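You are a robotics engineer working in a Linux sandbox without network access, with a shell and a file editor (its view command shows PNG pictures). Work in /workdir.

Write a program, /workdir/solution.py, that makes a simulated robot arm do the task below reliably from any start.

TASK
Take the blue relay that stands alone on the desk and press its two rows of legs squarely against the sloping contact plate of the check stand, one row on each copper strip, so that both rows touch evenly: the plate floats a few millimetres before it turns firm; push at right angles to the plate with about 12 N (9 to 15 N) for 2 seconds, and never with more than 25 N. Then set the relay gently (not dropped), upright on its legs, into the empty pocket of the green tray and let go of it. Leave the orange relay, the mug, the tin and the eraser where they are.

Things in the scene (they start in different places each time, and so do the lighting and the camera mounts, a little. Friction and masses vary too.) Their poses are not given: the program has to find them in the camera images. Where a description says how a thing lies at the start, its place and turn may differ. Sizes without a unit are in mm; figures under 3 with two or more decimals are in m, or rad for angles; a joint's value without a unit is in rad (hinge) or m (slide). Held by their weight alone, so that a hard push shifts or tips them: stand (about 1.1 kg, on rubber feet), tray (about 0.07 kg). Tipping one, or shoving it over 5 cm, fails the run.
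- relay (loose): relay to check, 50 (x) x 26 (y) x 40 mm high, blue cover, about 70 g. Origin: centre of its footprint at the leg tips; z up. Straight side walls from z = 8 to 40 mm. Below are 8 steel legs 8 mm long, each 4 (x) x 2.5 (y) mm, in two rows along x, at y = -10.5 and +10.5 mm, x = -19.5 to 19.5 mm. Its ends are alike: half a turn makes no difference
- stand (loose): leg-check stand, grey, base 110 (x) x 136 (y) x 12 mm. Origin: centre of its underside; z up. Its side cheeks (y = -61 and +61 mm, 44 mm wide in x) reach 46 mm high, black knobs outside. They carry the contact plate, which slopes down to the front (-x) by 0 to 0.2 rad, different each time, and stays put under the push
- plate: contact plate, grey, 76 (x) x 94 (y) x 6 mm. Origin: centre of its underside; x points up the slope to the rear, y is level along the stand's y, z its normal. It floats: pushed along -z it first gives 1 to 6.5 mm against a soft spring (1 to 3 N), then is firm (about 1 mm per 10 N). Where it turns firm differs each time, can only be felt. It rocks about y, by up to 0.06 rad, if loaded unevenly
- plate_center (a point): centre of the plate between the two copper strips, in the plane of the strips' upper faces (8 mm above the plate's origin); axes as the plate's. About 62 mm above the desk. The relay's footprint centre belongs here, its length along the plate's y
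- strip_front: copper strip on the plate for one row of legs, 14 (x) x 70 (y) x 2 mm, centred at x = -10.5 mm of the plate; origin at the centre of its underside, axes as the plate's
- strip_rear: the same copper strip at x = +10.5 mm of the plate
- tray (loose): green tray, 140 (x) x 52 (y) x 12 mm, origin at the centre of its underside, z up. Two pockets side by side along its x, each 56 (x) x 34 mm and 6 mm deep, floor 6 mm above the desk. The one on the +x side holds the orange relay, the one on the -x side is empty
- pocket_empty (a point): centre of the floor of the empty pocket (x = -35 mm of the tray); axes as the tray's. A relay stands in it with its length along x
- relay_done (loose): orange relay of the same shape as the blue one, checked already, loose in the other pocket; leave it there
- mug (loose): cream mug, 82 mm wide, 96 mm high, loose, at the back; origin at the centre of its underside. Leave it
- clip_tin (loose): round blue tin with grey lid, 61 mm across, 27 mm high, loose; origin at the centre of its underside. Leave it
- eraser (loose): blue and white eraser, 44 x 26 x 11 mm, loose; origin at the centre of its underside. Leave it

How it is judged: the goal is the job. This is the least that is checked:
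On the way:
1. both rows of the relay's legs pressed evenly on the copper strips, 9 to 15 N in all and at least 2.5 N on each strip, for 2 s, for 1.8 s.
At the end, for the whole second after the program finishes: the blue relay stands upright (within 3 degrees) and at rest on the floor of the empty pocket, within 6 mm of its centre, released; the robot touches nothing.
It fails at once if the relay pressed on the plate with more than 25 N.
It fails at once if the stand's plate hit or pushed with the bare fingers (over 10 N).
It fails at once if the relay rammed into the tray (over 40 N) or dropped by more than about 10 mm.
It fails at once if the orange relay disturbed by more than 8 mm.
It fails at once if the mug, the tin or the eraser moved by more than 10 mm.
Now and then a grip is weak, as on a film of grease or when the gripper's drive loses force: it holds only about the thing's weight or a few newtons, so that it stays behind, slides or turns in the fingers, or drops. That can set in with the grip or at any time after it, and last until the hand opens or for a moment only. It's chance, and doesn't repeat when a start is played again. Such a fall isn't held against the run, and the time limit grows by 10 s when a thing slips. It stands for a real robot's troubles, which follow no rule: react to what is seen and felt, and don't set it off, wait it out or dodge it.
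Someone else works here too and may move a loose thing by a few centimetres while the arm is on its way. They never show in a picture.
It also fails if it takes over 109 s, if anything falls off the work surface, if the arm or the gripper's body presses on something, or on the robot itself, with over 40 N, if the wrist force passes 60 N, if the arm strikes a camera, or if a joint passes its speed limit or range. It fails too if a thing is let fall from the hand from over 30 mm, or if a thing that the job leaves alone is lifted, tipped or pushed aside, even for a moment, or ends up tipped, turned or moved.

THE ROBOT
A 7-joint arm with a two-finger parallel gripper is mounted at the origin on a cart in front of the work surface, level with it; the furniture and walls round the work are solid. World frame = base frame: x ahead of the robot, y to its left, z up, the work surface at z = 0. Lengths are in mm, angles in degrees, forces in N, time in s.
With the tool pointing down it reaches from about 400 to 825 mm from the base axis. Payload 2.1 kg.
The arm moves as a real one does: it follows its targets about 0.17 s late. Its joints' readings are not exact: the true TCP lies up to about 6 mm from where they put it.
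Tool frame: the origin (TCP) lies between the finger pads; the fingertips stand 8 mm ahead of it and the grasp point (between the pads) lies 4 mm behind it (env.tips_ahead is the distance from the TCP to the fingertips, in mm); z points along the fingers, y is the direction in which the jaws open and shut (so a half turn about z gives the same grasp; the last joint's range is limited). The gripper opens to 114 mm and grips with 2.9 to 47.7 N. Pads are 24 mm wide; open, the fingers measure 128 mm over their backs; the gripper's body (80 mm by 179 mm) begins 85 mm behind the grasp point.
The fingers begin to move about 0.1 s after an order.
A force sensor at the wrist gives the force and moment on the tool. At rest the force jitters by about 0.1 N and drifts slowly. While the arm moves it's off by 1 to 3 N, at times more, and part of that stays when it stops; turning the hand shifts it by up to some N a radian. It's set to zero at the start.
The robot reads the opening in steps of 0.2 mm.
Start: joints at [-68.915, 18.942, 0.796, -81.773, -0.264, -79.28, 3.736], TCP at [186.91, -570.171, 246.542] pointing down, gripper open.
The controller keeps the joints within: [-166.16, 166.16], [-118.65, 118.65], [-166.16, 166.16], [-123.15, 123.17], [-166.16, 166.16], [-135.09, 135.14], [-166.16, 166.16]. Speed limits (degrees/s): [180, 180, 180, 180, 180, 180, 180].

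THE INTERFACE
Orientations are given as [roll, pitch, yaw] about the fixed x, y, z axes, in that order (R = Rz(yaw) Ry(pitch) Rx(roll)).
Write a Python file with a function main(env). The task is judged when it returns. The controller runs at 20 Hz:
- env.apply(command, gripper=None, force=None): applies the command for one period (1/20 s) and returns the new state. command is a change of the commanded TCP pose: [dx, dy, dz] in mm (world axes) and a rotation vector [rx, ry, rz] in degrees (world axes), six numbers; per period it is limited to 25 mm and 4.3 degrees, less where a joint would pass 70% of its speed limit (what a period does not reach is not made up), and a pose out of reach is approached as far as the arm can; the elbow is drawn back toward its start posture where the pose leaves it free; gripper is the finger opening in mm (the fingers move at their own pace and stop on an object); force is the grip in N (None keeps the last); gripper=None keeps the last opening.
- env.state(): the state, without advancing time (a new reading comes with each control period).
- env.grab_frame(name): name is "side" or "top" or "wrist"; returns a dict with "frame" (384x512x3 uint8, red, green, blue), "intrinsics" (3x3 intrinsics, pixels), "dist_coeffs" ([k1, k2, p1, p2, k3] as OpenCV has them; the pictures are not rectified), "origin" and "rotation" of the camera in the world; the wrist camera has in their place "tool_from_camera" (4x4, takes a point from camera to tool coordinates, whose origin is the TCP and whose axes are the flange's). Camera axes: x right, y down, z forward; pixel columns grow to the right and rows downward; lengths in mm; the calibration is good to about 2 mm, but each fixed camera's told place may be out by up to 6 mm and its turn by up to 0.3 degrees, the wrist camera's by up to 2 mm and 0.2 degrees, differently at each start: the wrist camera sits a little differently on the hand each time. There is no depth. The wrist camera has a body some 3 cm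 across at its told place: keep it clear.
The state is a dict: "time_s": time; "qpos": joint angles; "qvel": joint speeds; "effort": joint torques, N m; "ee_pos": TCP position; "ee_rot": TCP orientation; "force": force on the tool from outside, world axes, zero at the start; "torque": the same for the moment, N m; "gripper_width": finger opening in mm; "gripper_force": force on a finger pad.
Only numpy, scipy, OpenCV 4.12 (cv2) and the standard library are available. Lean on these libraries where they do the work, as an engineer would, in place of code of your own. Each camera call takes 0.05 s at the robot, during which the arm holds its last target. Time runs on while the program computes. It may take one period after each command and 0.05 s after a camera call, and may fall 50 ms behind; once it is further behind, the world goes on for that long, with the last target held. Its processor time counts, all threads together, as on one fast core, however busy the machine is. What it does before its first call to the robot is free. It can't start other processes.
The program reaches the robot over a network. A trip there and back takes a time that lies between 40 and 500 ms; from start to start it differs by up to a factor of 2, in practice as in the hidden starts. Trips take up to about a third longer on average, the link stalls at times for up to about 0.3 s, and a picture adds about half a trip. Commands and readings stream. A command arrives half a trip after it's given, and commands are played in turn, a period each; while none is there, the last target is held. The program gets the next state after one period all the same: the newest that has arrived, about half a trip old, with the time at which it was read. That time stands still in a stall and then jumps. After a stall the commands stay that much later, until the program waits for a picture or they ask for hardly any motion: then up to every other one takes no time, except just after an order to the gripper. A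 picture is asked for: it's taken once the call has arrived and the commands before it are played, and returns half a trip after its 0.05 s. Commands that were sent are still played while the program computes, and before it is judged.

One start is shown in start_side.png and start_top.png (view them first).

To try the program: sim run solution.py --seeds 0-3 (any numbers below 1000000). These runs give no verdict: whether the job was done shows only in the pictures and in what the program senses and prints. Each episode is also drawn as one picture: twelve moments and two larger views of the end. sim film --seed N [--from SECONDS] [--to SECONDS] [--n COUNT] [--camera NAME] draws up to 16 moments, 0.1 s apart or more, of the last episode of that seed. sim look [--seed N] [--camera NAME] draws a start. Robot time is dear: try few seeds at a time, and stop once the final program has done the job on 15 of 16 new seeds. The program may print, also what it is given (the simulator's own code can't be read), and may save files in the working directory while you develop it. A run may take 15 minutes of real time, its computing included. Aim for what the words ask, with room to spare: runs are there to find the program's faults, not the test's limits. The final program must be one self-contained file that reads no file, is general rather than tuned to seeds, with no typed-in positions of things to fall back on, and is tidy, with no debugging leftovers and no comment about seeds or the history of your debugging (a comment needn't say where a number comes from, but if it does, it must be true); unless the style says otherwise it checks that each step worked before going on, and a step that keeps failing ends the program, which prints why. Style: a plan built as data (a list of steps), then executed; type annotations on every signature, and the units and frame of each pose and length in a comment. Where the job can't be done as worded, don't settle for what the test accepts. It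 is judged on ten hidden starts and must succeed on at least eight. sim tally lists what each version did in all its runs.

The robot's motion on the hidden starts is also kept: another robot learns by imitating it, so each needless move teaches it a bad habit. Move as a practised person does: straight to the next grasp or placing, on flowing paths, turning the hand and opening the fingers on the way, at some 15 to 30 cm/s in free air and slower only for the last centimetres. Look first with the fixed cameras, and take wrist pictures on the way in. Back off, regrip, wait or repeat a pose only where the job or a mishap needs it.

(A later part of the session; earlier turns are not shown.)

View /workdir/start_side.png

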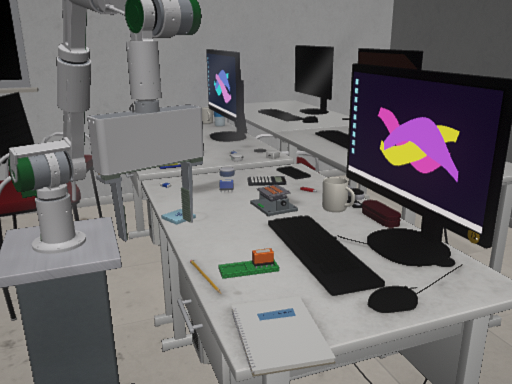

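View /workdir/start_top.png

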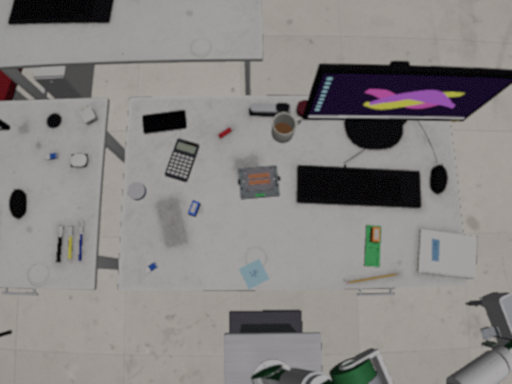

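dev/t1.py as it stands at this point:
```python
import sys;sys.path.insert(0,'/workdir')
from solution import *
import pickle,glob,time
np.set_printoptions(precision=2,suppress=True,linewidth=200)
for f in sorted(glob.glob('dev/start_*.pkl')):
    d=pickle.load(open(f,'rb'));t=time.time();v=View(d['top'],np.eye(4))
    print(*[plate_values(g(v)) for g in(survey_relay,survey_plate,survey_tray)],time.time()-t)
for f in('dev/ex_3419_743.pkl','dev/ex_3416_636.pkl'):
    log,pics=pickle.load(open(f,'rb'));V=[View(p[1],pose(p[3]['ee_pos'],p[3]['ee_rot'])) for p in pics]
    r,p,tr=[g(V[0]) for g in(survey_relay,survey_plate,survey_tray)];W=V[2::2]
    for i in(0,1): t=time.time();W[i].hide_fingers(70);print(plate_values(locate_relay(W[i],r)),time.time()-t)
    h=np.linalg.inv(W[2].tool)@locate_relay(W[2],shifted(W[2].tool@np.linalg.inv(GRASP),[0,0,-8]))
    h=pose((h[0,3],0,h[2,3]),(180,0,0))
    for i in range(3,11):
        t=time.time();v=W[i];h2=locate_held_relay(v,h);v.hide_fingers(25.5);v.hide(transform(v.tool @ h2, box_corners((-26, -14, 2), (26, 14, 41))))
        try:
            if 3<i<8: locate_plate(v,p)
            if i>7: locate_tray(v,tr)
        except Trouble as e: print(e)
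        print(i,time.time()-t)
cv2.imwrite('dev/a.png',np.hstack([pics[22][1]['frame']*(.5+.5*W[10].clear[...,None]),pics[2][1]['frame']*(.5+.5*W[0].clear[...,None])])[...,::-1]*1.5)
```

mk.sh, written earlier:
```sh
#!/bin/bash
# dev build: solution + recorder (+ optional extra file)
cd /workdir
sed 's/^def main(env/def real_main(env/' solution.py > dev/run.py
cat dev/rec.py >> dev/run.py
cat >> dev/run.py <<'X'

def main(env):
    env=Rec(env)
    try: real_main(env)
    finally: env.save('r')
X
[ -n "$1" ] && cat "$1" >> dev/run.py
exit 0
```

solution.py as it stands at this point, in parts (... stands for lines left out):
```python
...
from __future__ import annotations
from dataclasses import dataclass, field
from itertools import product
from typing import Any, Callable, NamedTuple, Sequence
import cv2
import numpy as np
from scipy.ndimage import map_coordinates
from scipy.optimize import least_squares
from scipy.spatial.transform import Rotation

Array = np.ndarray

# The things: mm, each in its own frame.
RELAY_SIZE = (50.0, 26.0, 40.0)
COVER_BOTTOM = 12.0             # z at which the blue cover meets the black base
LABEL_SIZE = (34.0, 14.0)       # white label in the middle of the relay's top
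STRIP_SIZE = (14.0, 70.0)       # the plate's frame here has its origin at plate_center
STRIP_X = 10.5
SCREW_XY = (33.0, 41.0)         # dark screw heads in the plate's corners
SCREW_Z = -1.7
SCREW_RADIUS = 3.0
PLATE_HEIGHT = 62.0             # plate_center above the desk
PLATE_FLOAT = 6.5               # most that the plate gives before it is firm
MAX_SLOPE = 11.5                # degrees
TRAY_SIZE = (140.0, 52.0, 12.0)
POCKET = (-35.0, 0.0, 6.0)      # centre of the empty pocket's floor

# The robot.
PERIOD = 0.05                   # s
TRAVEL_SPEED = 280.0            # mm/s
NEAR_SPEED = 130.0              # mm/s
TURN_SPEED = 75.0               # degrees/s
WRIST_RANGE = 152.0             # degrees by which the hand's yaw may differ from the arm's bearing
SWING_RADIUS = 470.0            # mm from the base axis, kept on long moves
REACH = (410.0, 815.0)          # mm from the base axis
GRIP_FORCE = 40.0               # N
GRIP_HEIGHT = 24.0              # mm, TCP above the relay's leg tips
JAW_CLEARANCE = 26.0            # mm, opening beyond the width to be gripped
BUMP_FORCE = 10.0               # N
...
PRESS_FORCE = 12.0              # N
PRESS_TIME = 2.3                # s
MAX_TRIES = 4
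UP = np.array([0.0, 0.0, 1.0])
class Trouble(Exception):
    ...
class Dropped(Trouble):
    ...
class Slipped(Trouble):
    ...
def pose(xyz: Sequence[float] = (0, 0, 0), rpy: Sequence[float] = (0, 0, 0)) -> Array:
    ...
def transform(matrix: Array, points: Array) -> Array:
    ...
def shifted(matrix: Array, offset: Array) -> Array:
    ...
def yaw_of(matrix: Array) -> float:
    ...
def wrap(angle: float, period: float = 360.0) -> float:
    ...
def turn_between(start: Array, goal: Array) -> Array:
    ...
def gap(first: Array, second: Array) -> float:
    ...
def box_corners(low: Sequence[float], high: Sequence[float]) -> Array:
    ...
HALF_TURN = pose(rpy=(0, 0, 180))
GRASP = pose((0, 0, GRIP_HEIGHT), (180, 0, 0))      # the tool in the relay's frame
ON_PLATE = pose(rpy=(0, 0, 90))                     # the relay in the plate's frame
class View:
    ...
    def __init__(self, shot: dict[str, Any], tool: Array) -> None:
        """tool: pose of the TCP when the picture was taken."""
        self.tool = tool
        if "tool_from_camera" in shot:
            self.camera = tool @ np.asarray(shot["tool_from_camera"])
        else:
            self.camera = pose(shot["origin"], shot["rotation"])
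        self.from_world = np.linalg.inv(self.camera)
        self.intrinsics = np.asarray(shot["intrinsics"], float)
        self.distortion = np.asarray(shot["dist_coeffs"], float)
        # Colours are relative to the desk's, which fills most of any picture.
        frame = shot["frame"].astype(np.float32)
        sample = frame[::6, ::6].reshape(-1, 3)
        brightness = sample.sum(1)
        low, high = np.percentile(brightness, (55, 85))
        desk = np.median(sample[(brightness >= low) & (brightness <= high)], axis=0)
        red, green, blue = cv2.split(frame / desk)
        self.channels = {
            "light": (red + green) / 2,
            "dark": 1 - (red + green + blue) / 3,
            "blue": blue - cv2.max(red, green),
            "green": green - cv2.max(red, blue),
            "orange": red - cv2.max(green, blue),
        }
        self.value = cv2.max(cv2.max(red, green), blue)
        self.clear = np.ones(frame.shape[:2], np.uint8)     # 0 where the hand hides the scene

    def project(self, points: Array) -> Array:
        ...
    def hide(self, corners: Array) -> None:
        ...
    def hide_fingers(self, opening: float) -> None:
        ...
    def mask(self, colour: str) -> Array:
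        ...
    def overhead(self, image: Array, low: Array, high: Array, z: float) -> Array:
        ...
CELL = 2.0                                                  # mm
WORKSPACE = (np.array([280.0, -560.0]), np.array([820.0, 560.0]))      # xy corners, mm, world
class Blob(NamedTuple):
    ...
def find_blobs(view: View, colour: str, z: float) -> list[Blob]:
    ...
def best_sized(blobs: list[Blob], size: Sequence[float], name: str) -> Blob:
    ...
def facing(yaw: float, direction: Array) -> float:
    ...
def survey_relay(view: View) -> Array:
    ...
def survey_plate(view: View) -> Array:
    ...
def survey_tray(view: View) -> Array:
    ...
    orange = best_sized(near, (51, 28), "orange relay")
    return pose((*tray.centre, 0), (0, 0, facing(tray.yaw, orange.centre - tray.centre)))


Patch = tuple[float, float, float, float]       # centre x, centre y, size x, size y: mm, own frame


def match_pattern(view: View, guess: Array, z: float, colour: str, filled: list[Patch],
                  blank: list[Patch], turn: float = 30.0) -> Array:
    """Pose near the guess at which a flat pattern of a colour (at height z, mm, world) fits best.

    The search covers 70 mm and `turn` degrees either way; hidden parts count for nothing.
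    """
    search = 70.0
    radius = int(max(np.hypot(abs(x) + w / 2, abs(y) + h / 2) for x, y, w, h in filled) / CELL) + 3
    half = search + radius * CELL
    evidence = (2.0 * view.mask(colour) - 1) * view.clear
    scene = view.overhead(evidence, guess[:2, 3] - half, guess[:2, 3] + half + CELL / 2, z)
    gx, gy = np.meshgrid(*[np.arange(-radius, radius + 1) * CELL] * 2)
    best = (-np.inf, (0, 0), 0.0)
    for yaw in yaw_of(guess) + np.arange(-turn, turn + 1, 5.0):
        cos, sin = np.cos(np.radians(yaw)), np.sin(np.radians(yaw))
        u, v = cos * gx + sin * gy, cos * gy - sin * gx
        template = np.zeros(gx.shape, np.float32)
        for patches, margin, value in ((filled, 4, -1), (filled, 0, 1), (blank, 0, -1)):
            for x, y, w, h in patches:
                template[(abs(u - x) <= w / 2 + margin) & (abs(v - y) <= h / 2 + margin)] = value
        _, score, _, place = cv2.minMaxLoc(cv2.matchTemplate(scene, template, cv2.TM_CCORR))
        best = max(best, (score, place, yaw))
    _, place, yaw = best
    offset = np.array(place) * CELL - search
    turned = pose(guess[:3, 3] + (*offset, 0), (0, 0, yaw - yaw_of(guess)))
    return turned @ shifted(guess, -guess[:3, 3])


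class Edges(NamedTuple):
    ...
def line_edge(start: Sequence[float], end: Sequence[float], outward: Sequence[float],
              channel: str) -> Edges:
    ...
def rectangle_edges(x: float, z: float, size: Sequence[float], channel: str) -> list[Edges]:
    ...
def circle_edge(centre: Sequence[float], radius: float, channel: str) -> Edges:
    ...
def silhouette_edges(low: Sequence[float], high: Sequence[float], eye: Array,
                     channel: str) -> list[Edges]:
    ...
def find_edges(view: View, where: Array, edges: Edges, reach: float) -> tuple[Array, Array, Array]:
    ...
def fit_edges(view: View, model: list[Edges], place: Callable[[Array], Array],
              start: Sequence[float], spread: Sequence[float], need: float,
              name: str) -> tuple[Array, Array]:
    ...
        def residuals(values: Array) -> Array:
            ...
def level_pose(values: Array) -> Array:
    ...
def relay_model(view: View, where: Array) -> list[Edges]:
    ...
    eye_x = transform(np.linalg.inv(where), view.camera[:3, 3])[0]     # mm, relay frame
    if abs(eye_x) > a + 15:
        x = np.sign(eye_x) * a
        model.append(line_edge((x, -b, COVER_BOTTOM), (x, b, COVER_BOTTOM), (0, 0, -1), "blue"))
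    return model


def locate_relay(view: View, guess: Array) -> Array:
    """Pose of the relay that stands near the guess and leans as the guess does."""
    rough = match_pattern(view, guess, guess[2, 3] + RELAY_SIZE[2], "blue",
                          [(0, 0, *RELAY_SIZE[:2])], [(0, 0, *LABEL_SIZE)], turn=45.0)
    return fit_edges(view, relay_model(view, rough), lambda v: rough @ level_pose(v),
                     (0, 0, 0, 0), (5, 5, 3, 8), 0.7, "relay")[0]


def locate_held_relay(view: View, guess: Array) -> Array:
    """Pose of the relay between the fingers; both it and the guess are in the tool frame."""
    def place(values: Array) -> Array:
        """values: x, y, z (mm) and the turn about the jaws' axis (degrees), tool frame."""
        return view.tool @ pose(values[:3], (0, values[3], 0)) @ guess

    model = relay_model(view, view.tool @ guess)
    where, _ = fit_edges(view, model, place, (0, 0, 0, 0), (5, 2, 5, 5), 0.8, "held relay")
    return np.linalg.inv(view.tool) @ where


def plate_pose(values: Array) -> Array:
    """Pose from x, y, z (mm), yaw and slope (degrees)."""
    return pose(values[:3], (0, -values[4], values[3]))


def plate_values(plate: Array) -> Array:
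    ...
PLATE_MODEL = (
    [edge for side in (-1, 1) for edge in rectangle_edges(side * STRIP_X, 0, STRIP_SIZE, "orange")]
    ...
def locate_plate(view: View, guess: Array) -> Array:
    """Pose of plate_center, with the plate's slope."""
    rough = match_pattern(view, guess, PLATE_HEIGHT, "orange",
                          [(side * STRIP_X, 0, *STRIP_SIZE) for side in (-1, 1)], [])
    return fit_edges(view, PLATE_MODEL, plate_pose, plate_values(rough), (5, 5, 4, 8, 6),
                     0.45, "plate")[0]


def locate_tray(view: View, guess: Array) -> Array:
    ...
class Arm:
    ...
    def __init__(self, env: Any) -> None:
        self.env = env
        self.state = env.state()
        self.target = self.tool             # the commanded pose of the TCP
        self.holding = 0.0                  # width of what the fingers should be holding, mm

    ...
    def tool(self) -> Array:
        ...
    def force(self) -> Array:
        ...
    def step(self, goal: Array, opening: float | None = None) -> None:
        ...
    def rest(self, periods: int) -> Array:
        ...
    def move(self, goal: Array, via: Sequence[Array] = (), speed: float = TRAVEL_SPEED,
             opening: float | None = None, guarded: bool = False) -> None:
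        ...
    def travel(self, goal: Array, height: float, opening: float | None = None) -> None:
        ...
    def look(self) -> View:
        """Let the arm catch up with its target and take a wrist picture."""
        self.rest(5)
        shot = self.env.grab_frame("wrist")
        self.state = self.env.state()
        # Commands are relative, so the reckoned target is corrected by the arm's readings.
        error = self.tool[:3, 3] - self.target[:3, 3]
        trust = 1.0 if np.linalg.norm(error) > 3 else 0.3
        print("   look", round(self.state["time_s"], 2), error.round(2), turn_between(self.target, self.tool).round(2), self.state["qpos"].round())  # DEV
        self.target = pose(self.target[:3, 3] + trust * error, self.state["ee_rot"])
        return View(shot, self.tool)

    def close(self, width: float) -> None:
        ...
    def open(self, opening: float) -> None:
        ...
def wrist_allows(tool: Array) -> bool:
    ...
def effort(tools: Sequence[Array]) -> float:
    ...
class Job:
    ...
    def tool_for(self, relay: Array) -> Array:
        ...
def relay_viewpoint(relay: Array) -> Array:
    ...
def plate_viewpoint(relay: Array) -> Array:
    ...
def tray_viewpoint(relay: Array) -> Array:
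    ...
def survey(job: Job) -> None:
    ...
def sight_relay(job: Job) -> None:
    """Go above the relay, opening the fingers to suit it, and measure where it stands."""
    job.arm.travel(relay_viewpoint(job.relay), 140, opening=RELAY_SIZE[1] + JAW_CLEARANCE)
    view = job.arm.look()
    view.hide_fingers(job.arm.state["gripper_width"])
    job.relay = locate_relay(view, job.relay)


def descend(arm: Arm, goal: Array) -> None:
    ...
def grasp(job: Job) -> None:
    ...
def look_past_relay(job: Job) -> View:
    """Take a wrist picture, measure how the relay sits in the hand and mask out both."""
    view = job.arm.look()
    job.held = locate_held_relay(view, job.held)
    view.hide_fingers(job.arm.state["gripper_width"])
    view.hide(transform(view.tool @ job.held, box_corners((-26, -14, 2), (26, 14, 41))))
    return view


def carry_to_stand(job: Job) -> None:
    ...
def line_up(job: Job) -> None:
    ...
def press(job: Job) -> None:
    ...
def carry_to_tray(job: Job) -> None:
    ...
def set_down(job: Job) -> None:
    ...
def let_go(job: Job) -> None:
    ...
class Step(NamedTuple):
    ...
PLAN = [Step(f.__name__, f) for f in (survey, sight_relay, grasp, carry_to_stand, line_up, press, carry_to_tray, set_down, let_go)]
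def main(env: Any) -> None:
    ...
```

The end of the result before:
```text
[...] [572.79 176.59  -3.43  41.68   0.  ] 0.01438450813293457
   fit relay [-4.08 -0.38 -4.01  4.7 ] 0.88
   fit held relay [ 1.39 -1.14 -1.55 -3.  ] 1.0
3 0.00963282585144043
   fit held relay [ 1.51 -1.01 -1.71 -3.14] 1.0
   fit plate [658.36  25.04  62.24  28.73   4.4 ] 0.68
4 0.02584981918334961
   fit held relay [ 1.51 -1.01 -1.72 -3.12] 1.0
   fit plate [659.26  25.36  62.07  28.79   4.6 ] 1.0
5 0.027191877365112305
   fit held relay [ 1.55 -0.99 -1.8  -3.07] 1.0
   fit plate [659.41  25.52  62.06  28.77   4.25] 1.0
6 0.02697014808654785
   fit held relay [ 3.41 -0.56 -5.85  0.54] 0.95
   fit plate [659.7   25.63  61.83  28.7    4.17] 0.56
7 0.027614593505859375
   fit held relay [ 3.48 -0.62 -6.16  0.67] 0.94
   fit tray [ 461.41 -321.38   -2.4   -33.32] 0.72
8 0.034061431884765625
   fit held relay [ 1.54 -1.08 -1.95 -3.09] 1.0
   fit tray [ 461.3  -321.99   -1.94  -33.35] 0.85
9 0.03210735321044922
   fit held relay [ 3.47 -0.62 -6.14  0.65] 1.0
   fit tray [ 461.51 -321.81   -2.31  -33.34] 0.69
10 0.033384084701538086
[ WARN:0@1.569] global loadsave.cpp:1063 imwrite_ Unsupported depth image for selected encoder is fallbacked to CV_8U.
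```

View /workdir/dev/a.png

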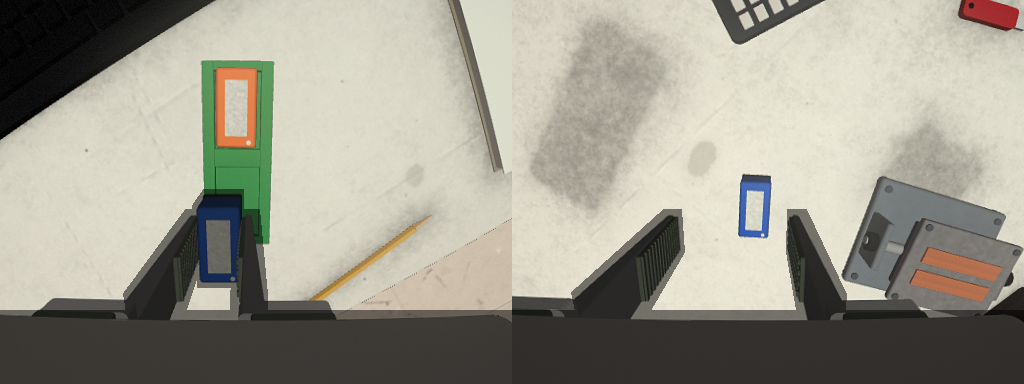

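```bash
cd /workdir; cat > dev/t2.py <<'E'
import sys;sys.path.insert(0,'/workdir')
from solution import *
import solution as S,pickle
np.set_printoptions(precision=2,suppress=True,linewidth=200)
for f,g in(('dev/ex_3419_743.pkl',(476,340,0,-91)),('dev/ex_3416_636.pkl',(574.4,178,0,41.6))):
    log,pics=pickle.load(open(f,'rb'));V=[View(p[1],pose(p[3]['ee_pos'],p[3]['ee_rot'])) for p in pics];W=V[2::2]
    for i in(0,1):
      for L in((34,14),(34.2,14.1)):
        T,x=fit_edges(W[i],rectangle_edges(0,40,L,'light'),level_pose,g,(5,5,30,8),0,'lab')
        for nm,a,z,o,ch in(('cover',25,12,(0,0,-1),'blue'),('base',25,8,(0,0,1),'light'),('far',-25,40,(-1,0,1),'blue')):
          e=line_edge((a,-10,z),(a,10,z),o,ch)
          if nm=='base': e=line_edge((a,-10,z),(a,10,z),(0,0,-1),'dark')
          P,q,n=find_edges(W[i],T,e,5)
          d=np.array([1,0,0] if nm=='far' else [0,0,1])
          r=least_squares(lambda v:((W[i].project(transform(T,P+v*d))-q)*n).sum(1),[0.]);print('      ',nm,r.x,len(P))
E
python dev/t2.py
```

```text
   fit lab [476.07 339.51   1.81 -90.93] 1.0
       cover [5.98] 13
       base [1.52] 13
       far [1.75] 13
   fit lab [476.17 339.92   0.37 -90.94] 1.0
       cover [4.92] 13
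       base [0.37] 13
       far [1.61] 13
   fit lab [475.54 339.32   1.2  -91.26] 1.0
       cover [5.24] 13
       base [1.16] 13
       far [2.02] 13
   fit lab [475.64 339.74   0.2  -91.26] 1.0
       cover [4.43] 13
       base [0.27] 13
       far [1.88] 13
   fit lab [574.82 178.55   1.83  41.6 ] 1.0
       cover [7.06] 13
       base [1.87] 13
       far [1.82] 13
   fit lab [574.47 178.26   0.37  41.6 ] 1.0
       cover [6.09] 13
       base [0.81] 13
       far [1.71] 12
   fit lab [574.85 178.34   1.25  41.61] 1.0
       cover [6.23] 13
       base [1.71] 13
       far [1.91] 13
   fit lab [574.51 178.05   0.25  41.61] 1.0
       cover [5.48] 13
       base [0.87] 13
       far [1.77] 13
```

```bash
cd /workdir; sed -i 's/^COVER_BOTTOM = 12.0 .*/COVER_BOTTOM = 17.0             # z at which the blue cover is seen to meet the black base/; s/^LABEL_SIZE = (34.0, 14.0)/LABEL_SIZE = (34.2, 14.1)/' solution.py; python dev/t1.py 2>/dev/null| grep -E "fit (held )?relay"; dev/mk.sh; sim run dev/run.py --seeds 2 > dev/o.txt; cat dev/o.txt
```

```text
   fit relay [ 1.91 -0.16  0.4  -0.97] 1.0
   fit relay [-0.37  0.38  0.42 -1.21] 1.0
   fit relay [-2.18  0.82  0.31 -0.19] 1.0
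   fit held relay [ 0.08  1.17 -0.2  -0.5 ] 1.0
   fit held relay [-0.07  1.1   0.37 -0.39] 1.0
   fit held relay [ 0.07  1.16 -0.2  -0.52] 1.0
   fit held relay [ 2.47  1.56 -4.67  3.36] 0.86
   fit held relay [ 2.42  1.57 -4.55  3.29] 0.88
   fit held relay [ 1.96  1.35 -3.69  2.93] 0.96
   fit held relay [ 1.93  1.32 -3.63  2.89] 0.96
   fit held relay [ 1.96  1.32 -3.69  2.91] 0.94
   fit relay [-2.58 -0.35 -0.42  1.59] 1.0
   fit relay [ 0.23 -0.29 -0.11  1.64] 1.0
   fit relay [-1.79 -0.65 -0.35  4.99] 1.0
   fit held relay [-0.04 -0.96  0.23 -0.46] 1.0
   fit held relay [ 0.04 -0.83  0.12 -0.62] 1.0
   fit held relay [ 0.04 -0.83  0.12 -0.61] 1.0
   fit held relay [ 0.09 -0.81  0.03 -0.54] 1.0
   fit held relay [ 2.76 -0.33 -5.17  3.39] 0.84
   fit held relay [ 0.12 -0.89 -0.2  -0.5 ] 1.0
   fit held relay [ 0.09 -0.9  -0.14 -0.55] 1.0
   fit held relay [ 2.86 -0.4  -5.54  3.53] 0.89
seed 2: stopped at 8.57 s: the program stopped with an error, or used up its computing time (8.57 s, 0.08 s of it while the program computed)
  peaks (forces smoothed over 0.04 s; joint_speed as a share of its limit): {'wrist_N': 1.62, 'joint_speed': 0.31}; upsets: ['relay was moved 19 mm at 3.5 s']
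  printed:
    Traceback (most recent call last):
      File "/workdir/dev/run.py", line 762, in main
        try: real_main(env)
             ~~~~~~~~~^^^^^
      File "/workdir/dev/run.py", line 747, in real_main
        step.run(job)
        ~~~~~~~~^^^^^
      File "/workdir/dev/run.py", line 668, in carry_to_stand
        job.plate = locate_plate(look_past_relay(job), job.plate)
                                 ~~~~~~~~~~~~~~~^^^^^
      File "/workdir/dev/run.py", line 659, in look_past_relay
        job.held = locate_held_relay(view, job.held)
                   ~~~~~~~~~~~~~~~~~^^^^^^^^^^^^^^^^
      File "/workdir/dev/run.py", line 417, in locate_held_relay
        where, _ = fit_edges(view, model, place, (0, 0, 0, 0), (5, 2, 5, 5), 0.8, "held relay")
                   ~~~~~~~~~^^^^^^^^^^^^^^^^^^^^^^^^^^^^^^^^^^^^^^^^^^^^^^^^^^^^^^^^^^^^^^^^^^^
      File "/workdir/dev/run.py", line 382, in fit_edges
        raise Trouble(f"the {name} is not recognised in the wrist picture")
    program.Trouble: the held relay is not recognised in the wrist picture
    survey 0.0
    sight_relay 0.0
       look 4.66 [-1.3  -4.71  4.48] [-0.46  0.35 -0.51] [  19.   15.   19. -109.   -6.  -57.  157.]
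       fit relay [-2.57  0.69 -0.9  -2.09] 1.0
    grasp 4.6583
    carry_to_stand 6.3083
       look 8.52 [-0.11  5.29  0.27] [ 0.32 -0.1   0.61] [  9.  28.   5. -86.  -2. -67. 106.]
       fit held relay [-1.71  0.74 -0.28  0.35] 0.64
    /workdir/dev/r_3279_561.pkl
seed 2 drawn, picture: /workdir/pics/film_13_2.png
1 run
```

```bash
cd /workdir; cat > dev/v4.py <<'E'
import pickle,sys,cv2,numpy as np
np.set_printoptions(precision=2,suppress=True,linewidth=200)
log,pics=pickle.load(open(sys.argv[1],'rb'))
ims=[p[1]['frame'] for p in pics if p[0]=='wrist']
while len(ims)%4: ims.append(ims[0]*0)
cv2.imwrite('dev/a.png',np.clip(1.3*np.vstack([np.hstack(ims[i:i+4]) for i in range(0,len(ims),4)])[...,::-1],0,255).astype('u1'))
c=np.array([186.91,-570.171,246.542])+np.cumsum([l[0][:3] for l in log],0)
if len(sys.argv)>2:
 for p in pics[1:]:
  for i in range(p[4]-14,p[4]):
    s=log[i][3]; print(i,round(s['time_s'],3),c[i],s['ee_pos']-c[p[4]-1],s['qvel'].round(1))
  print('pic',p[3]['time_s'],p[3]['ee_pos']-c[p[4]-1],p[3]['qvel'].round(1))
  for i in range(p[4],min(p[4]+4,len(log))):
    s=log[i][3]; print(i,round(s['time_s'],3),c[i],s['ee_pos']-c[p[4]-1],s['qvel'].round(1))
E
python dev/v4.py dev/r_3279_561.pkl 1
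```

View /workdir/dev/a.png

```text
67 3.717 [446.4  235.4   90.18] [  -1.15 -120.22   23.64] [29.6 15.5  3.4  9.8 -7.9  4.8 47.9]
68 3.767 [445.94 245.15  88.12] [  -0.09 -106.51   20.95] [30.1 15.9  2.6 10.2 -7.5  4.5 48. ]
69 3.825 [445.47 253.03  86.45] [  0.89 -90.53  17.78] [29.9 16.3  1.9 10.7 -7.7  4.4 46.7]
70 3.875 [445.07 258.95  85.18] [  1.59 -76.85  15.06] [29.8 16.2  1.  11.1 -7.4  4.9 44.6]
71 3.925 [444.75 263.    84.31] [  1.68 -63.75  12.44] [29.3 15.4 -0.  10.8 -7.   2.8 41.9]
72 3.975 [444.56 265.41  83.79] [  1.34 -51.11   9.91] [27.4 14.6 -0.  10.4 -6.1  2.7 37.1]
73 4.025 [444.47 266.53  83.55] [  0.59 -38.97   7.63] [27.4 12.9 -1.5  9.9 -5.3  2.3 32.4]
74 4.075 [444.45 266.83  83.49] [ -0.73 -27.54   5.66] [22.4 11.3  1.7  8.7 -4.4  2.6 27.6]
75 4.125 [444.45 266.83  83.49] [ -2.08 -17.15   4.05] [21.   9.1 -2.4  7.4  0.9  3.2 18.2]
76 4.183 [444.45 266.83  83.49] [-2.81 -9.75  2.6 ] [16.   6.9 -6.9  6.1 -2.5  0.4 12.3]
77 4.225 [444.45 266.83  83.49] [-2.8  -6.52  1.81] [13.7  5.7 -7.9  5.3 -0.5  0.7 10.6]
78 4.258 [444.45 266.83  83.49] [-2.63 -4.53  1.35] [12.   4.8 -8.3  4.9  0.   0.3  7.2]
79 4.325 [444.45 266.83  83.49] [-1.91 -2.23  0.8 ] [ 9.6  3.1 -8.8  4.   0.1  0.3  2.8]
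80 4.367 [444.45 266.83  83.49] [-1.39 -1.61  0.61] [ 8.4  2.5 -9.6  3.2  1.6  0.2  1. ]
pic 4.6583 [ 0.05 -3.93 -0.  ] [ 4.6  0.3 -3.   1.1  1.  -0.8 -1.3]
81 4.717 [444.48 266.81  83.48] [-0.5  -2.89 -0.03] [ 3.   0.3 -1.6  0.5  0.4  0.5 -0.9]
82 4.733 [444.75 266.61  83.48] [-0.57 -2.54 -0.02] [ 2.9  0.4 -1.4  0.5  0.5  1.  -0.8]
83 4.733 [445.47 266.1   83.42] [-0.57 -2.54 -0.02] [ 2.9  0.4 -1.4  0.5  0.5  1.  -0.8]
84 4.733 [446.81 265.15  83.12] [-0.57 -2.54 -0.02] [ 2.9  0.4 -1.4  0.5  0.5  1.  -0.8]
137 7.492 [607.44 127.05 123.17] [-115.98  104.21   -4.06] [-22.6  10.   -2.6  22.8   0.2 -13.  -54.6]
138 7.525 [615.55 119.98 122.89] [-109.22   98.25   -2.19] [-22.8  11.3  -2.3  22.8   0.1 -11.7 -53.2]
139 7.592 [622.3  114.11 122.62] [-95.5   86.31   0.46] [-22.9  13.5  -1.3  23.5   0.1 -10.2 -52.6]
140 7.633 [627.56 109.54 122.38] [-86.89  78.85   1.53] [-22.9  14.5  -0.9  23.7  -0.   -9.4 -51.6]
141 7.708 [631.33 106.25 122.21] [-71.2   65.29   2.71] [-22.5  15.8  -0.4  24.4  -1.3  -8.8 -48.8]
142 7.767 [633.74 104.16 122.09] [-59.    54.65   3.11] [-21.9  16.7   0.   24.7  -1.4  -8.4 -46. ]
143 7.775 [635.02 103.05 122.03] [-57.26  53.14   3.15] [-21.8  16.4   0.1  24.3  -1.4  -8.4 -45.4]
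144 7.867 [635.48 102.64 122.  ] [-38.91  36.62   3.11] [-20.5  15.8   0.1  23.   -1.4  -5.7 -38.1]
145 7.908 [635.54 102.59 122.  ] [-30.82  29.13   2.95] [-19.4  14.8  -0.5  21.5  -1.4  -3.6 -34. ]
146 7.933 [635.54 102.59 122.  ] [-26.01  24.61   2.83] [-15.2  14.1  -4.1  20.   -3.   -0.9 -31.2]
147 8.008 [635.54 102.59 122.  ] [-14.54  12.82   2.64] [-11.9  10.8  -2.8  15.7  -0.5  -6.1 -23.9]
148 8.05 [635.54 102.59 122.  ] [-10.08   7.54   2.43] [ -9.7   9.4  -0.7  13.2  -1.9  -4.5 -19.7]
149 8.092 [635.54 102.59 122.  ] [-6.48  4.14  2.24] [ -6.7   7.4   0.2  10.7   0.3  -4.4 -12.7]
150 8.158 [635.54 102.59 122.  ] [-3.05  1.41  1.82] [-3.7  5.   1.2  6.4  0.2 -3.  -7.6]
pic 8.5167 [-0.06  1.36  0.27] [-1.1  0.4 -1.8  0.3  0.5 -0.5 -0.4]
```

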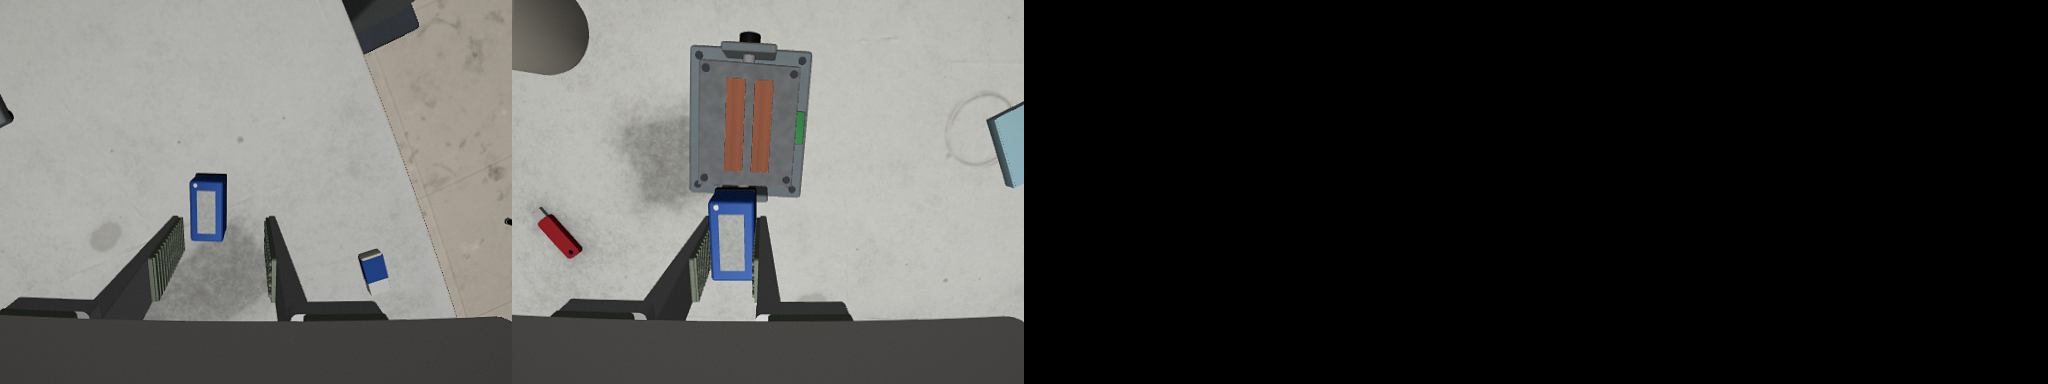

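```bash
cd /workdir; python - <<'E'
s=open('solution.py').read()
s=s.replace('''            "blue": blue - cv2.max(red, green),
            "green": green - cv2.max(red, blue),
            "orange": red - cv2.max(green, blue),
''','''            "blue": np.maximum(blue - cv2.max(red, green), 0),
            "green": np.maximum(green - cv2.max(red, blue), 0),
            "orange": np.maximum(red - cv2.max(green, blue), 0),
''')
s=s.replace('''        self.target = self.tool             # the commanded pose of the TCP
''','''        self.target = pose(HOME, (180, 0, yaw_of(self.tool)))   # the commanded pose of the TCP
''')
s=s.replace('''PERIOD = 0.05 ''','''HOME = (186.91, -570.171, 246.542)      # mm, world: the controller's target at the start
PERIOD = 0.05 ''')
a=s.index("        # Commands are relative, so");b=s.index("        return View(shot, self.tool)")
s=s[:a]+'''        print("   look", round(self.state["time_s"], 2), (self.tool[:3, 3] - self.target[:3, 3]).round(2), turn_between(self.target, self.tool).round(2), self.state["qpos"].round())  # DEV
        # Commands are relative: if the controller has cut some short, reckon afresh from here.
        if gap(self.tool, self.target) > 7 or np.linalg.norm(turn_between(self.tool, self.target)) > 2:
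            self.target = self.tool
'''+s[b:]
open('solution.py','w').write(s)
E
cat > dev/t3.py <<'E'
import sys;sys.path.insert(0,'/workdir')
from solution import *
import pickle
np.set_printoptions(precision=2,suppress=True,linewidth=200)
log,pics=pickle.load(open('dev/r_3279_561.pkl','rb'));V=[View(p[1],pose(p[3]['ee_pos'],p[3]['ee_rot'])) for p in pics]
for v,h in((V[1],None),(V[2],np.linalg.inv(GRASP))):
    if h is None: T=locate_relay(v,survey_relay(V[0])@HALF_TURN)
    else:
        T,_=fit_edges(v,relay_model(v,v.tool@h),lambda x:v.tool@pose(x[:3],(0,x[3],x[4]))@h,(0,0,0,0,0),(5,2,5,5,5),0,'h')
    for e in relay_model(v,T):
        P,q,n=find_edges(v,T,e,3);print(((q-v.project(transform(T,P)))*n).sum(1))
cv2.imwrite('dev/a.png',cv2.resize(pics[2][1]['frame'][175:295,180:270,::-1],None,fx=7,fy=7,interpolation=0))
E
python dev/t3.py;  python dev/t1.py 2>/dev/null| grep -E "fit (held|pl|tr)"; python dev/t3.py >/dev/null
```

View /workdir/dev/a.png

```text
   fit relay [-2.6   0.7  -0.96 -2.08] 1.0
[-0.03 -0.   -0.03 -0.07  0.   -0.02  0.03  0.05  0.05  0.01]
[ 0.01 -0.01 -0.03 -0.02  0.04  0.04 -0.02  0.01  0.07 -0.   -0.03  0.05  0.05  0.06  0.05 -0.02 -0.05 -0.07 -0.09 -0.1  -0.06 -0.09]
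[-0.12 -0.12 -0.05  0.   -0.09 -0.03  0.01  0.04  0.09  0.12]
[ 0.02  0.03  0.05  0.05  0.   -0.02 -0.    0.02  0.05  0.04  0.06  0.   -0.06 -0.07 -0.02 -0.07 -0.05 -0.03  0.01 -0.05 -0.08 -0.11]
[-0.15  0.09  0.19  0.07 -0.01  0.15  0.07  0.08 -0.02 -0.14  0.02 -0.16 -0.01  0.01  0.2  -0.06 -0.81]
   fit h [-1.7   0.74 -0.29  0.4   0.03] 0.64
[-0.04 -0.05 -0.01 -0.02  0.    0.01  0.01  0.02  0.02  0.03]
[-0.12  0.06  0.1   0.06  0.12  0.11 -0.16 -0.18  0.01  0.07  0.07  0.05 -0.11 -0.13 -0.05 -0.01  0.04  0.05  0.06 -0.08]
[-0.73  0.13]
[-0.4   0.1   0.03  0.11  0.04 -0.06  0.01 -0.11  0.06  0.07 -0.06  0.16  0.04  0.03  0.04 -0.03 -0.04 -0.07 -0.14  0.01]
[]
   fit held relay [ 0.08  1.16 -0.21 -0.55] 1.0
   fit held relay [-0.06  1.1   0.35 -0.42] 1.0
   fit plate [570.07  70.14  61.41 -32.01   7.69] 0.72
   fit held relay [ 0.09  1.16 -0.22 -0.56] 1.0
   fit plate [570.19  70.04  61.99 -31.93   9.04] 1.0
   fit held relay [ 0.08  1.16 -0.22 -0.58] 1.0
   fit plate [570.34  70.41  61.88 -31.91   8.71] 0.82
   fit held relay [ 0.11  1.17 -0.27 -0.52] 1.0
   fit plate [570.66  70.29  61.77 -31.87   8.99] 0.48
   fit held relay [ 0.06  1.01 -0.18 -0.27] 1.0
   fit tray [ 434.08 -321.37   -2.48   29.06] 0.62
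   fit held relay [ 0.03  0.99 -0.13 -0.3 ] 1.0
   fit tray [ 434.58 -321.84   -1.79   29.1 ] 0.77
   fit held relay [ 0.07  0.99 -0.21 -0.26] 1.0
   fit tray [ 434.28 -321.78   -2.09   29.02] 0.57
   fit held relay [-0.03 -0.96  0.22 -0.47] 1.0
   fit held relay [ 0.04 -0.83  0.11 -0.64] 1.0
   fit plate [658.4   25.    62.15  28.73   4.23] 0.68
   fit held relay [ 0.05 -0.83  0.1  -0.61] 1.0
   fit plate [659.28  25.36  61.88  28.79   4.51] 1.0
   fit held relay [ 0.08 -0.82  0.06 -0.58] 1.0
   fit plate [659.4   25.54  62.02  28.77   4.3 ] 0.93
   fit held relay [ 0.08 -0.81  0.06 -0.59] 1.0
   fit plate [659.7   25.67  61.76  28.71   4.14] 0.56
   fit held relay [ 0.06 -0.9  -0.09 -0.62] 1.0
   fit tray [ 461.4  -321.38   -2.39  -33.32] 0.72
   fit held relay [ 0.08 -0.9  -0.12 -0.59] 1.0
   fit tray [ 461.32 -321.99   -2.01  -33.35] 0.7
   fit held relay [ 0.07 -0.9  -0.09 -0.61] 1.0
   fit tray [ 461.51 -321.81   -2.34  -33.33] 0.69
```

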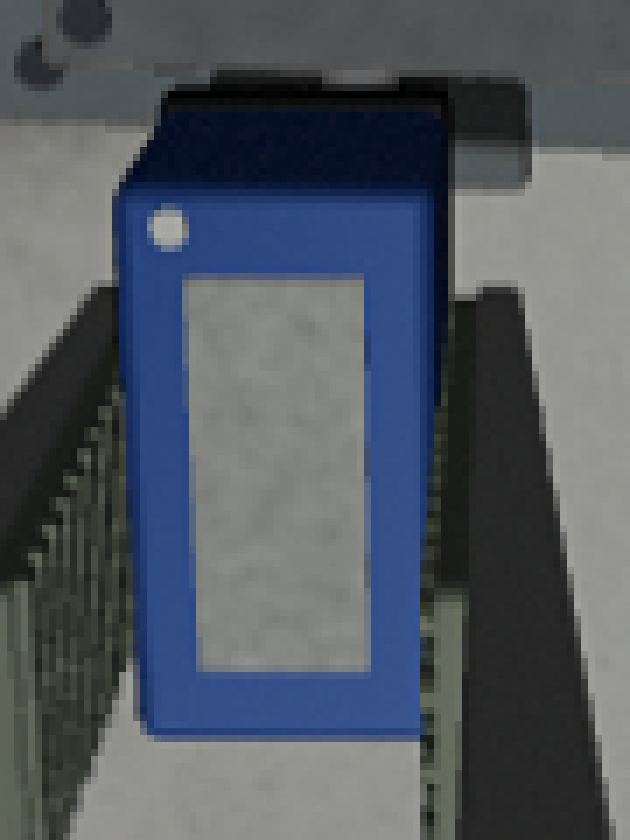

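```bash
cd /workdir; cat >> dev/t3.py <<'E'
for e in relay_model(v,T): print(v.project(transform(T,e.points))[[0,-1]].ravel())
print(v.channels['light'][205:222,218],v.channels['blue'][184:205,222], v.channels['light'][265:285,218])
E
python dev/t3.py | tail -9
```

```text
[-0.73  0.13]
[-0.4   0.1   0.03  0.11  0.04 -0.06  0.01 -0.11  0.06  0.07 -0.06  0.16  0.04  0.03  0.04 -0.03 -0.04 -0.07 -0.14  0.01]
[]
[229.9  277.94 210.87 277.87]
[232.42 275.65 231.5  225.19]
[228.74 222.63 208.67 222.6 ]
[208.21 275.56 206.06 225.15]
[240.76 197.84 203.78 197.83]
[0.41 0.41 0.4  0.41 0.41 0.4  0.41 0.4  0.39 0.59 0.85 0.91 0.9  0.9  0.92 0.96 0.96] [0.02 0.   0.01 0.   0.   0.   0.07 0.16 0.17 0.16 0.17 0.16 0.16 0.16 0.16 0.16 0.17 0.22 0.31 0.35 0.4 ] [0.92 0.93 0.93 0.93 0.93 0.84 0.53 0.44 0.47 0.45 0.47 0.46 0.47 0.47 0.36 0.57 1.02 1.02 1.03 1.02]
```

```bash
cd /workdir; python - <<'E'
s=open('solution.py').read()
s=s.replace('''def match_pattern(view: View, guess: Array, z: float, colour: str, filled: list[Patch],
                  blank: list[Patch], turn: float = 30.0) -> Array:
    """Pose near the guess at which a flat pattern of a colour (at height z, mm, world) fits best.

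    The search covers 70 mm and `turn` degrees either way; hidden parts count for nothing.
    """
    search = 70.0
''','''def match_pattern(view: View, guess: Array, z: float, colour: str, filled: list[Patch],
                  blank: list[Patch], turn: float = 30.0) -> Array:
    """Pose near the guess that best fits a colour pattern on the thing's plane z (mm, own frame).

    The search covers 70 mm and `turn` degrees either way; hidden parts count for nothing.
    """
    search = 70.0
    centre = transform(guess, z * UP)
''')
s=s.replace('guess[:2, 3] - half, guess[:2, 3] + half + CELL / 2, z)','centre[:2] - half, centre[:2] + half + CELL / 2, centre[2])')
s=s.replace('''    turned = pose(guess[:3, 3] + (*offset, 0), (0, 0, yaw - yaw_of(guess)))
    return turned @ shifted(guess, -guess[:3, 3])''','''    return pose(centre + (*offset, 0), (0, 0, yaw - yaw_of(guess))) @ shifted(guess, -centre)''')
s=s.replace('''    rough = match_pattern(view, guess, guess[2, 3] + RELAY_SIZE[2], "blue",
                          [(0, 0, *RELAY_SIZE[:2])], [(0, 0, *LABEL_SIZE)], turn=45.0)
''','''    rough = match_relay(view, guess, 45.0)
''')
s=s.replace('''def locate_relay(''','''def match_relay(view: View, guess: Array, turn: float) -> Array:
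    """Rough pose of the relay, by the blue rim of its top, up to `turn` degrees from the guess."""
    return match_pattern(view, guess, RELAY_SIZE[2], "blue", [(0, 0, *RELAY_SIZE[:2])],
                         [(0, 0, *LABEL_SIZE)], turn)


def locate_relay(''')
a=s.index("    def place(values: Array) -> Array:");b=s.index("def plate_pose")
s=s[:a]+'''    to_tool = np.linalg.inv(view.tool)
    top = pose(RELAY_SIZE[2] * UP)
    rough = to_tool @ match_relay(view, view.tool @ guess, 0.0) @ top

    def place(values: Array) -> Array:
        """values: the label's shift (mm) and its turn about the jaws' axis (degrees)."""
        return view.tool @ rough @ pose(values[:3], (0, values[3], 0)) @ np.linalg.inv(top)

    model = relay_model(view, place(np.zeros(4)))
    return to_tool @ fit_edges(view, model, place, (0, 0, 0, 0), (5, 3, 8, 8), 0.8, "held relay")[0]


'''+s[b:]
s=s.replace('match_pattern(view, guess, PLATE_HEIGHT, "orange"','match_pattern(view, guess, 0.0, "orange"')
s=s.replace('''    view.hide_fingers(job.arm.state["gripper_width"])
    view.hide(''','''    print("   held", job.held[:3, 3].round(2), turn_between(np.linalg.inv(GRASP), job.held).round(2))  # DEV
    view.hide_fingers(job.arm.state["gripper_width"])
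    view.hide(''')
open('solution.py','w').write(s)
E
dev/mk.sh; sim run dev/run.py --seeds 2 > dev/o.txt; cat dev/o.txt
```

```text
seed 2: stopped at 10.11 s: the program stopped with an error, or used up its computing time (10.11 s, 0.06 s of it while the program computed)
  peaks (forces smoothed over 0.04 s; joint_speed as a share of its limit): {'wrist_N': 1.63, 'joint_speed': 0.31}; upsets: ['relay was moved 19 mm at 3.5 s']
  printed:
    Traceback (most recent call last):
      File "/workdir/dev/run.py", line 771, in main
        try: real_main(env)
             ~~~~~~~~~^^^^^
      File "/workdir/dev/run.py", line 756, in real_main
        step.run(job)
        ~~~~~~~~^^^^^
      File "/workdir/dev/run.py", line 685, in line_up
        locate_plate(view, job.plate)
        ~~~~~~~~~~~~^^^^^^^^^^^^^^^^^
      File "/workdir/dev/run.py", line 450, in locate_plate
        return fit_edges(view, PLATE_MODEL, plate_pose, plate_values(rough), (5, 5, 4, 8, 6),
               ~~~~~~~~~^^^^^^^^^^^^^^^^^^^^^^^^^^^^^^^^^^^^^^^^^^^^^^^^^^^^^^^^^^^^^^^^^^^^^
      File "/workdir/dev/run.py", line 383, in fit_edges
        raise Trouble(f"the {name} is not recognised in the wrist picture")
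    program.Trouble: the plate is not recognised in the wrist picture
    survey 0.0
    sight_relay 0.0
       look 4.58 [ 0.81 -5.1   0.05] [-0.26  0.11 -0.6 ] [  19.   16.   18. -110.   -6.  -56.  157.]
       fit relay [-0.8   0.28 -0.86 -2.25] 1.0
    grasp 4.5833
    carry_to_stand 6.2167
       look 8.39 [0.09 1.64 0.28] [ 0.06 -0.07  0.13] [  8.  28.   5. -86.  -3. -67. 107.]
       fit held relay [-0.29 -0.72  0.52 -0.18] 0.99
       held [-2.16  0.81 23.48] [0.   0.18 0.  ]
       fit plate [626.14  39.99  61.44  -5.34   6.82] 1.0
    line_up 8.3917
       look 10.05 [ 0.12 -0.3   0.9 ] [ 0.01 -0.05 -0.11] [  7.  24.   1. -96.  -2. -53. 104.]
       fit held relay [-0.04 -0.04  0.01  0.3 ] 1.0
       held [-2.41  0.85 23.47] [-0.   -0.12  0.  ]
       fit plate [620.38  40.45  59.61   8.31   8.39] 0.08
    /workdir/dev/r_3279_561.pkl
seed 2 drawn, picture: /workdir/pics/film_14_2.png
1 run
```

```bash
cd /workdir; python dev/v4.py dev/r_3279_561.pkl 1 | head -20
```

View /workdir/dev/a.png

```text
67 3.7 [447.81 234.65  86.02] [  -1.84 -120.26   23.71] [29.8 15.4  3.3  9.6 -7.6  4.5 47.4]
68 3.742 [447.35 244.64  83.91] [  -1.   -108.87   21.46] [30.  16.   2.5 10.2 -7.9  4.4 47.7]
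69 3.792 [446.88 252.8   82.17] [ -0.19 -95.25  18.73] [30.1 16.1  1.6 10.8 -7.7  4.1 46.3]
70 3.85 [446.47 259.    80.85] [  0.48 -79.45  15.52] [29.8 16.1  1.  11.1 -7.3  4.4 44.6]
71 3.9 [446.14 263.31  79.92] [  0.98 -66.09  12.83] [29.  15.3 -0.1 11.  -7.2  5.3 41.7]
72 3.958 [445.93 265.93  79.36] [  1.49 -50.78   9.89] [27.4 14.3  0.2 11.2 -6.6  2.7 37.5]
73 4.0 [445.83 267.21  79.08] [  0.81 -40.68   8.01] [27.5 13.2 -1.5  9.8 -5.6  2.  33.1]
74 4.05 [445.8  267.59  79.  ] [ -0.52 -29.2    5.95] [22.9 11.5  1.3  9.  -2.9  1.7 26.6]
75 4.1 [445.8 267.6  79. ] [ -1.88 -18.57   4.27] [22.3  9.6 -2.4  8.   0.7  2.5 18.7]
76 4.15 [445.8 267.6  79. ] [ -2.78 -11.15   2.97] [16.8  7.5 -6.2  6.1 -2.9  1.  12.9]
77 4.2 [445.8 267.6  79. ] [-2.84 -7.01  1.95] [13.7  5.9 -7.7  5.6 -0.6  0.8 10.9]
78 4.25 [445.8 267.6  79. ] [-2.59 -4.04  1.25] [11.4  4.6 -8.1  4.8 -0.   0.4  6.6]
79 4.283 [445.8 267.6  79. ] [-2.23 -2.78  0.96] [10.2  3.9 -8.5  4.1 -0.   0.5  4.2]
80 4.342 [445.8 267.6  79. ] [-1.49 -1.67  0.65] [ 8.6  2.6 -9.3  3.4  1.7  0.3  1.3]
pic 4.5833 [ 0.81 -5.1   0.05] [ 5.6  0.6 -4.9  1.4  3.4 -3.2 -0.7]
81 4.658 [445.82 267.57  79.  ] [-0.31 -3.91 -0.08] [ 3.8  0.5 -2.   0.7  0.5  2.  -1.3]
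82 4.717 [446.05 267.3   78.99] [-0.3  -2.53 -0.01] [ 2.7  0.2 -1.1  0.5  0.4  0.9 -1.1]
83 4.733 [446.64 266.58  78.96] [-0.36 -2.19 -0.  ] [ 2.4  0.5 -0.8  0.5  0.3  0.9 -0.8]
84 4.733 [447.74 265.23  78.76] [-0.36 -2.19 -0.  ] [ 2.4  0.5 -0.8  0.5  0.3  0.9 -0.8]
136 7.408 [608.35 122.27 123.14] [-110.87   99.23   -3.05] [-22.5  10.7  -2.2  23.    0.1 -11.9 -54. ]
```

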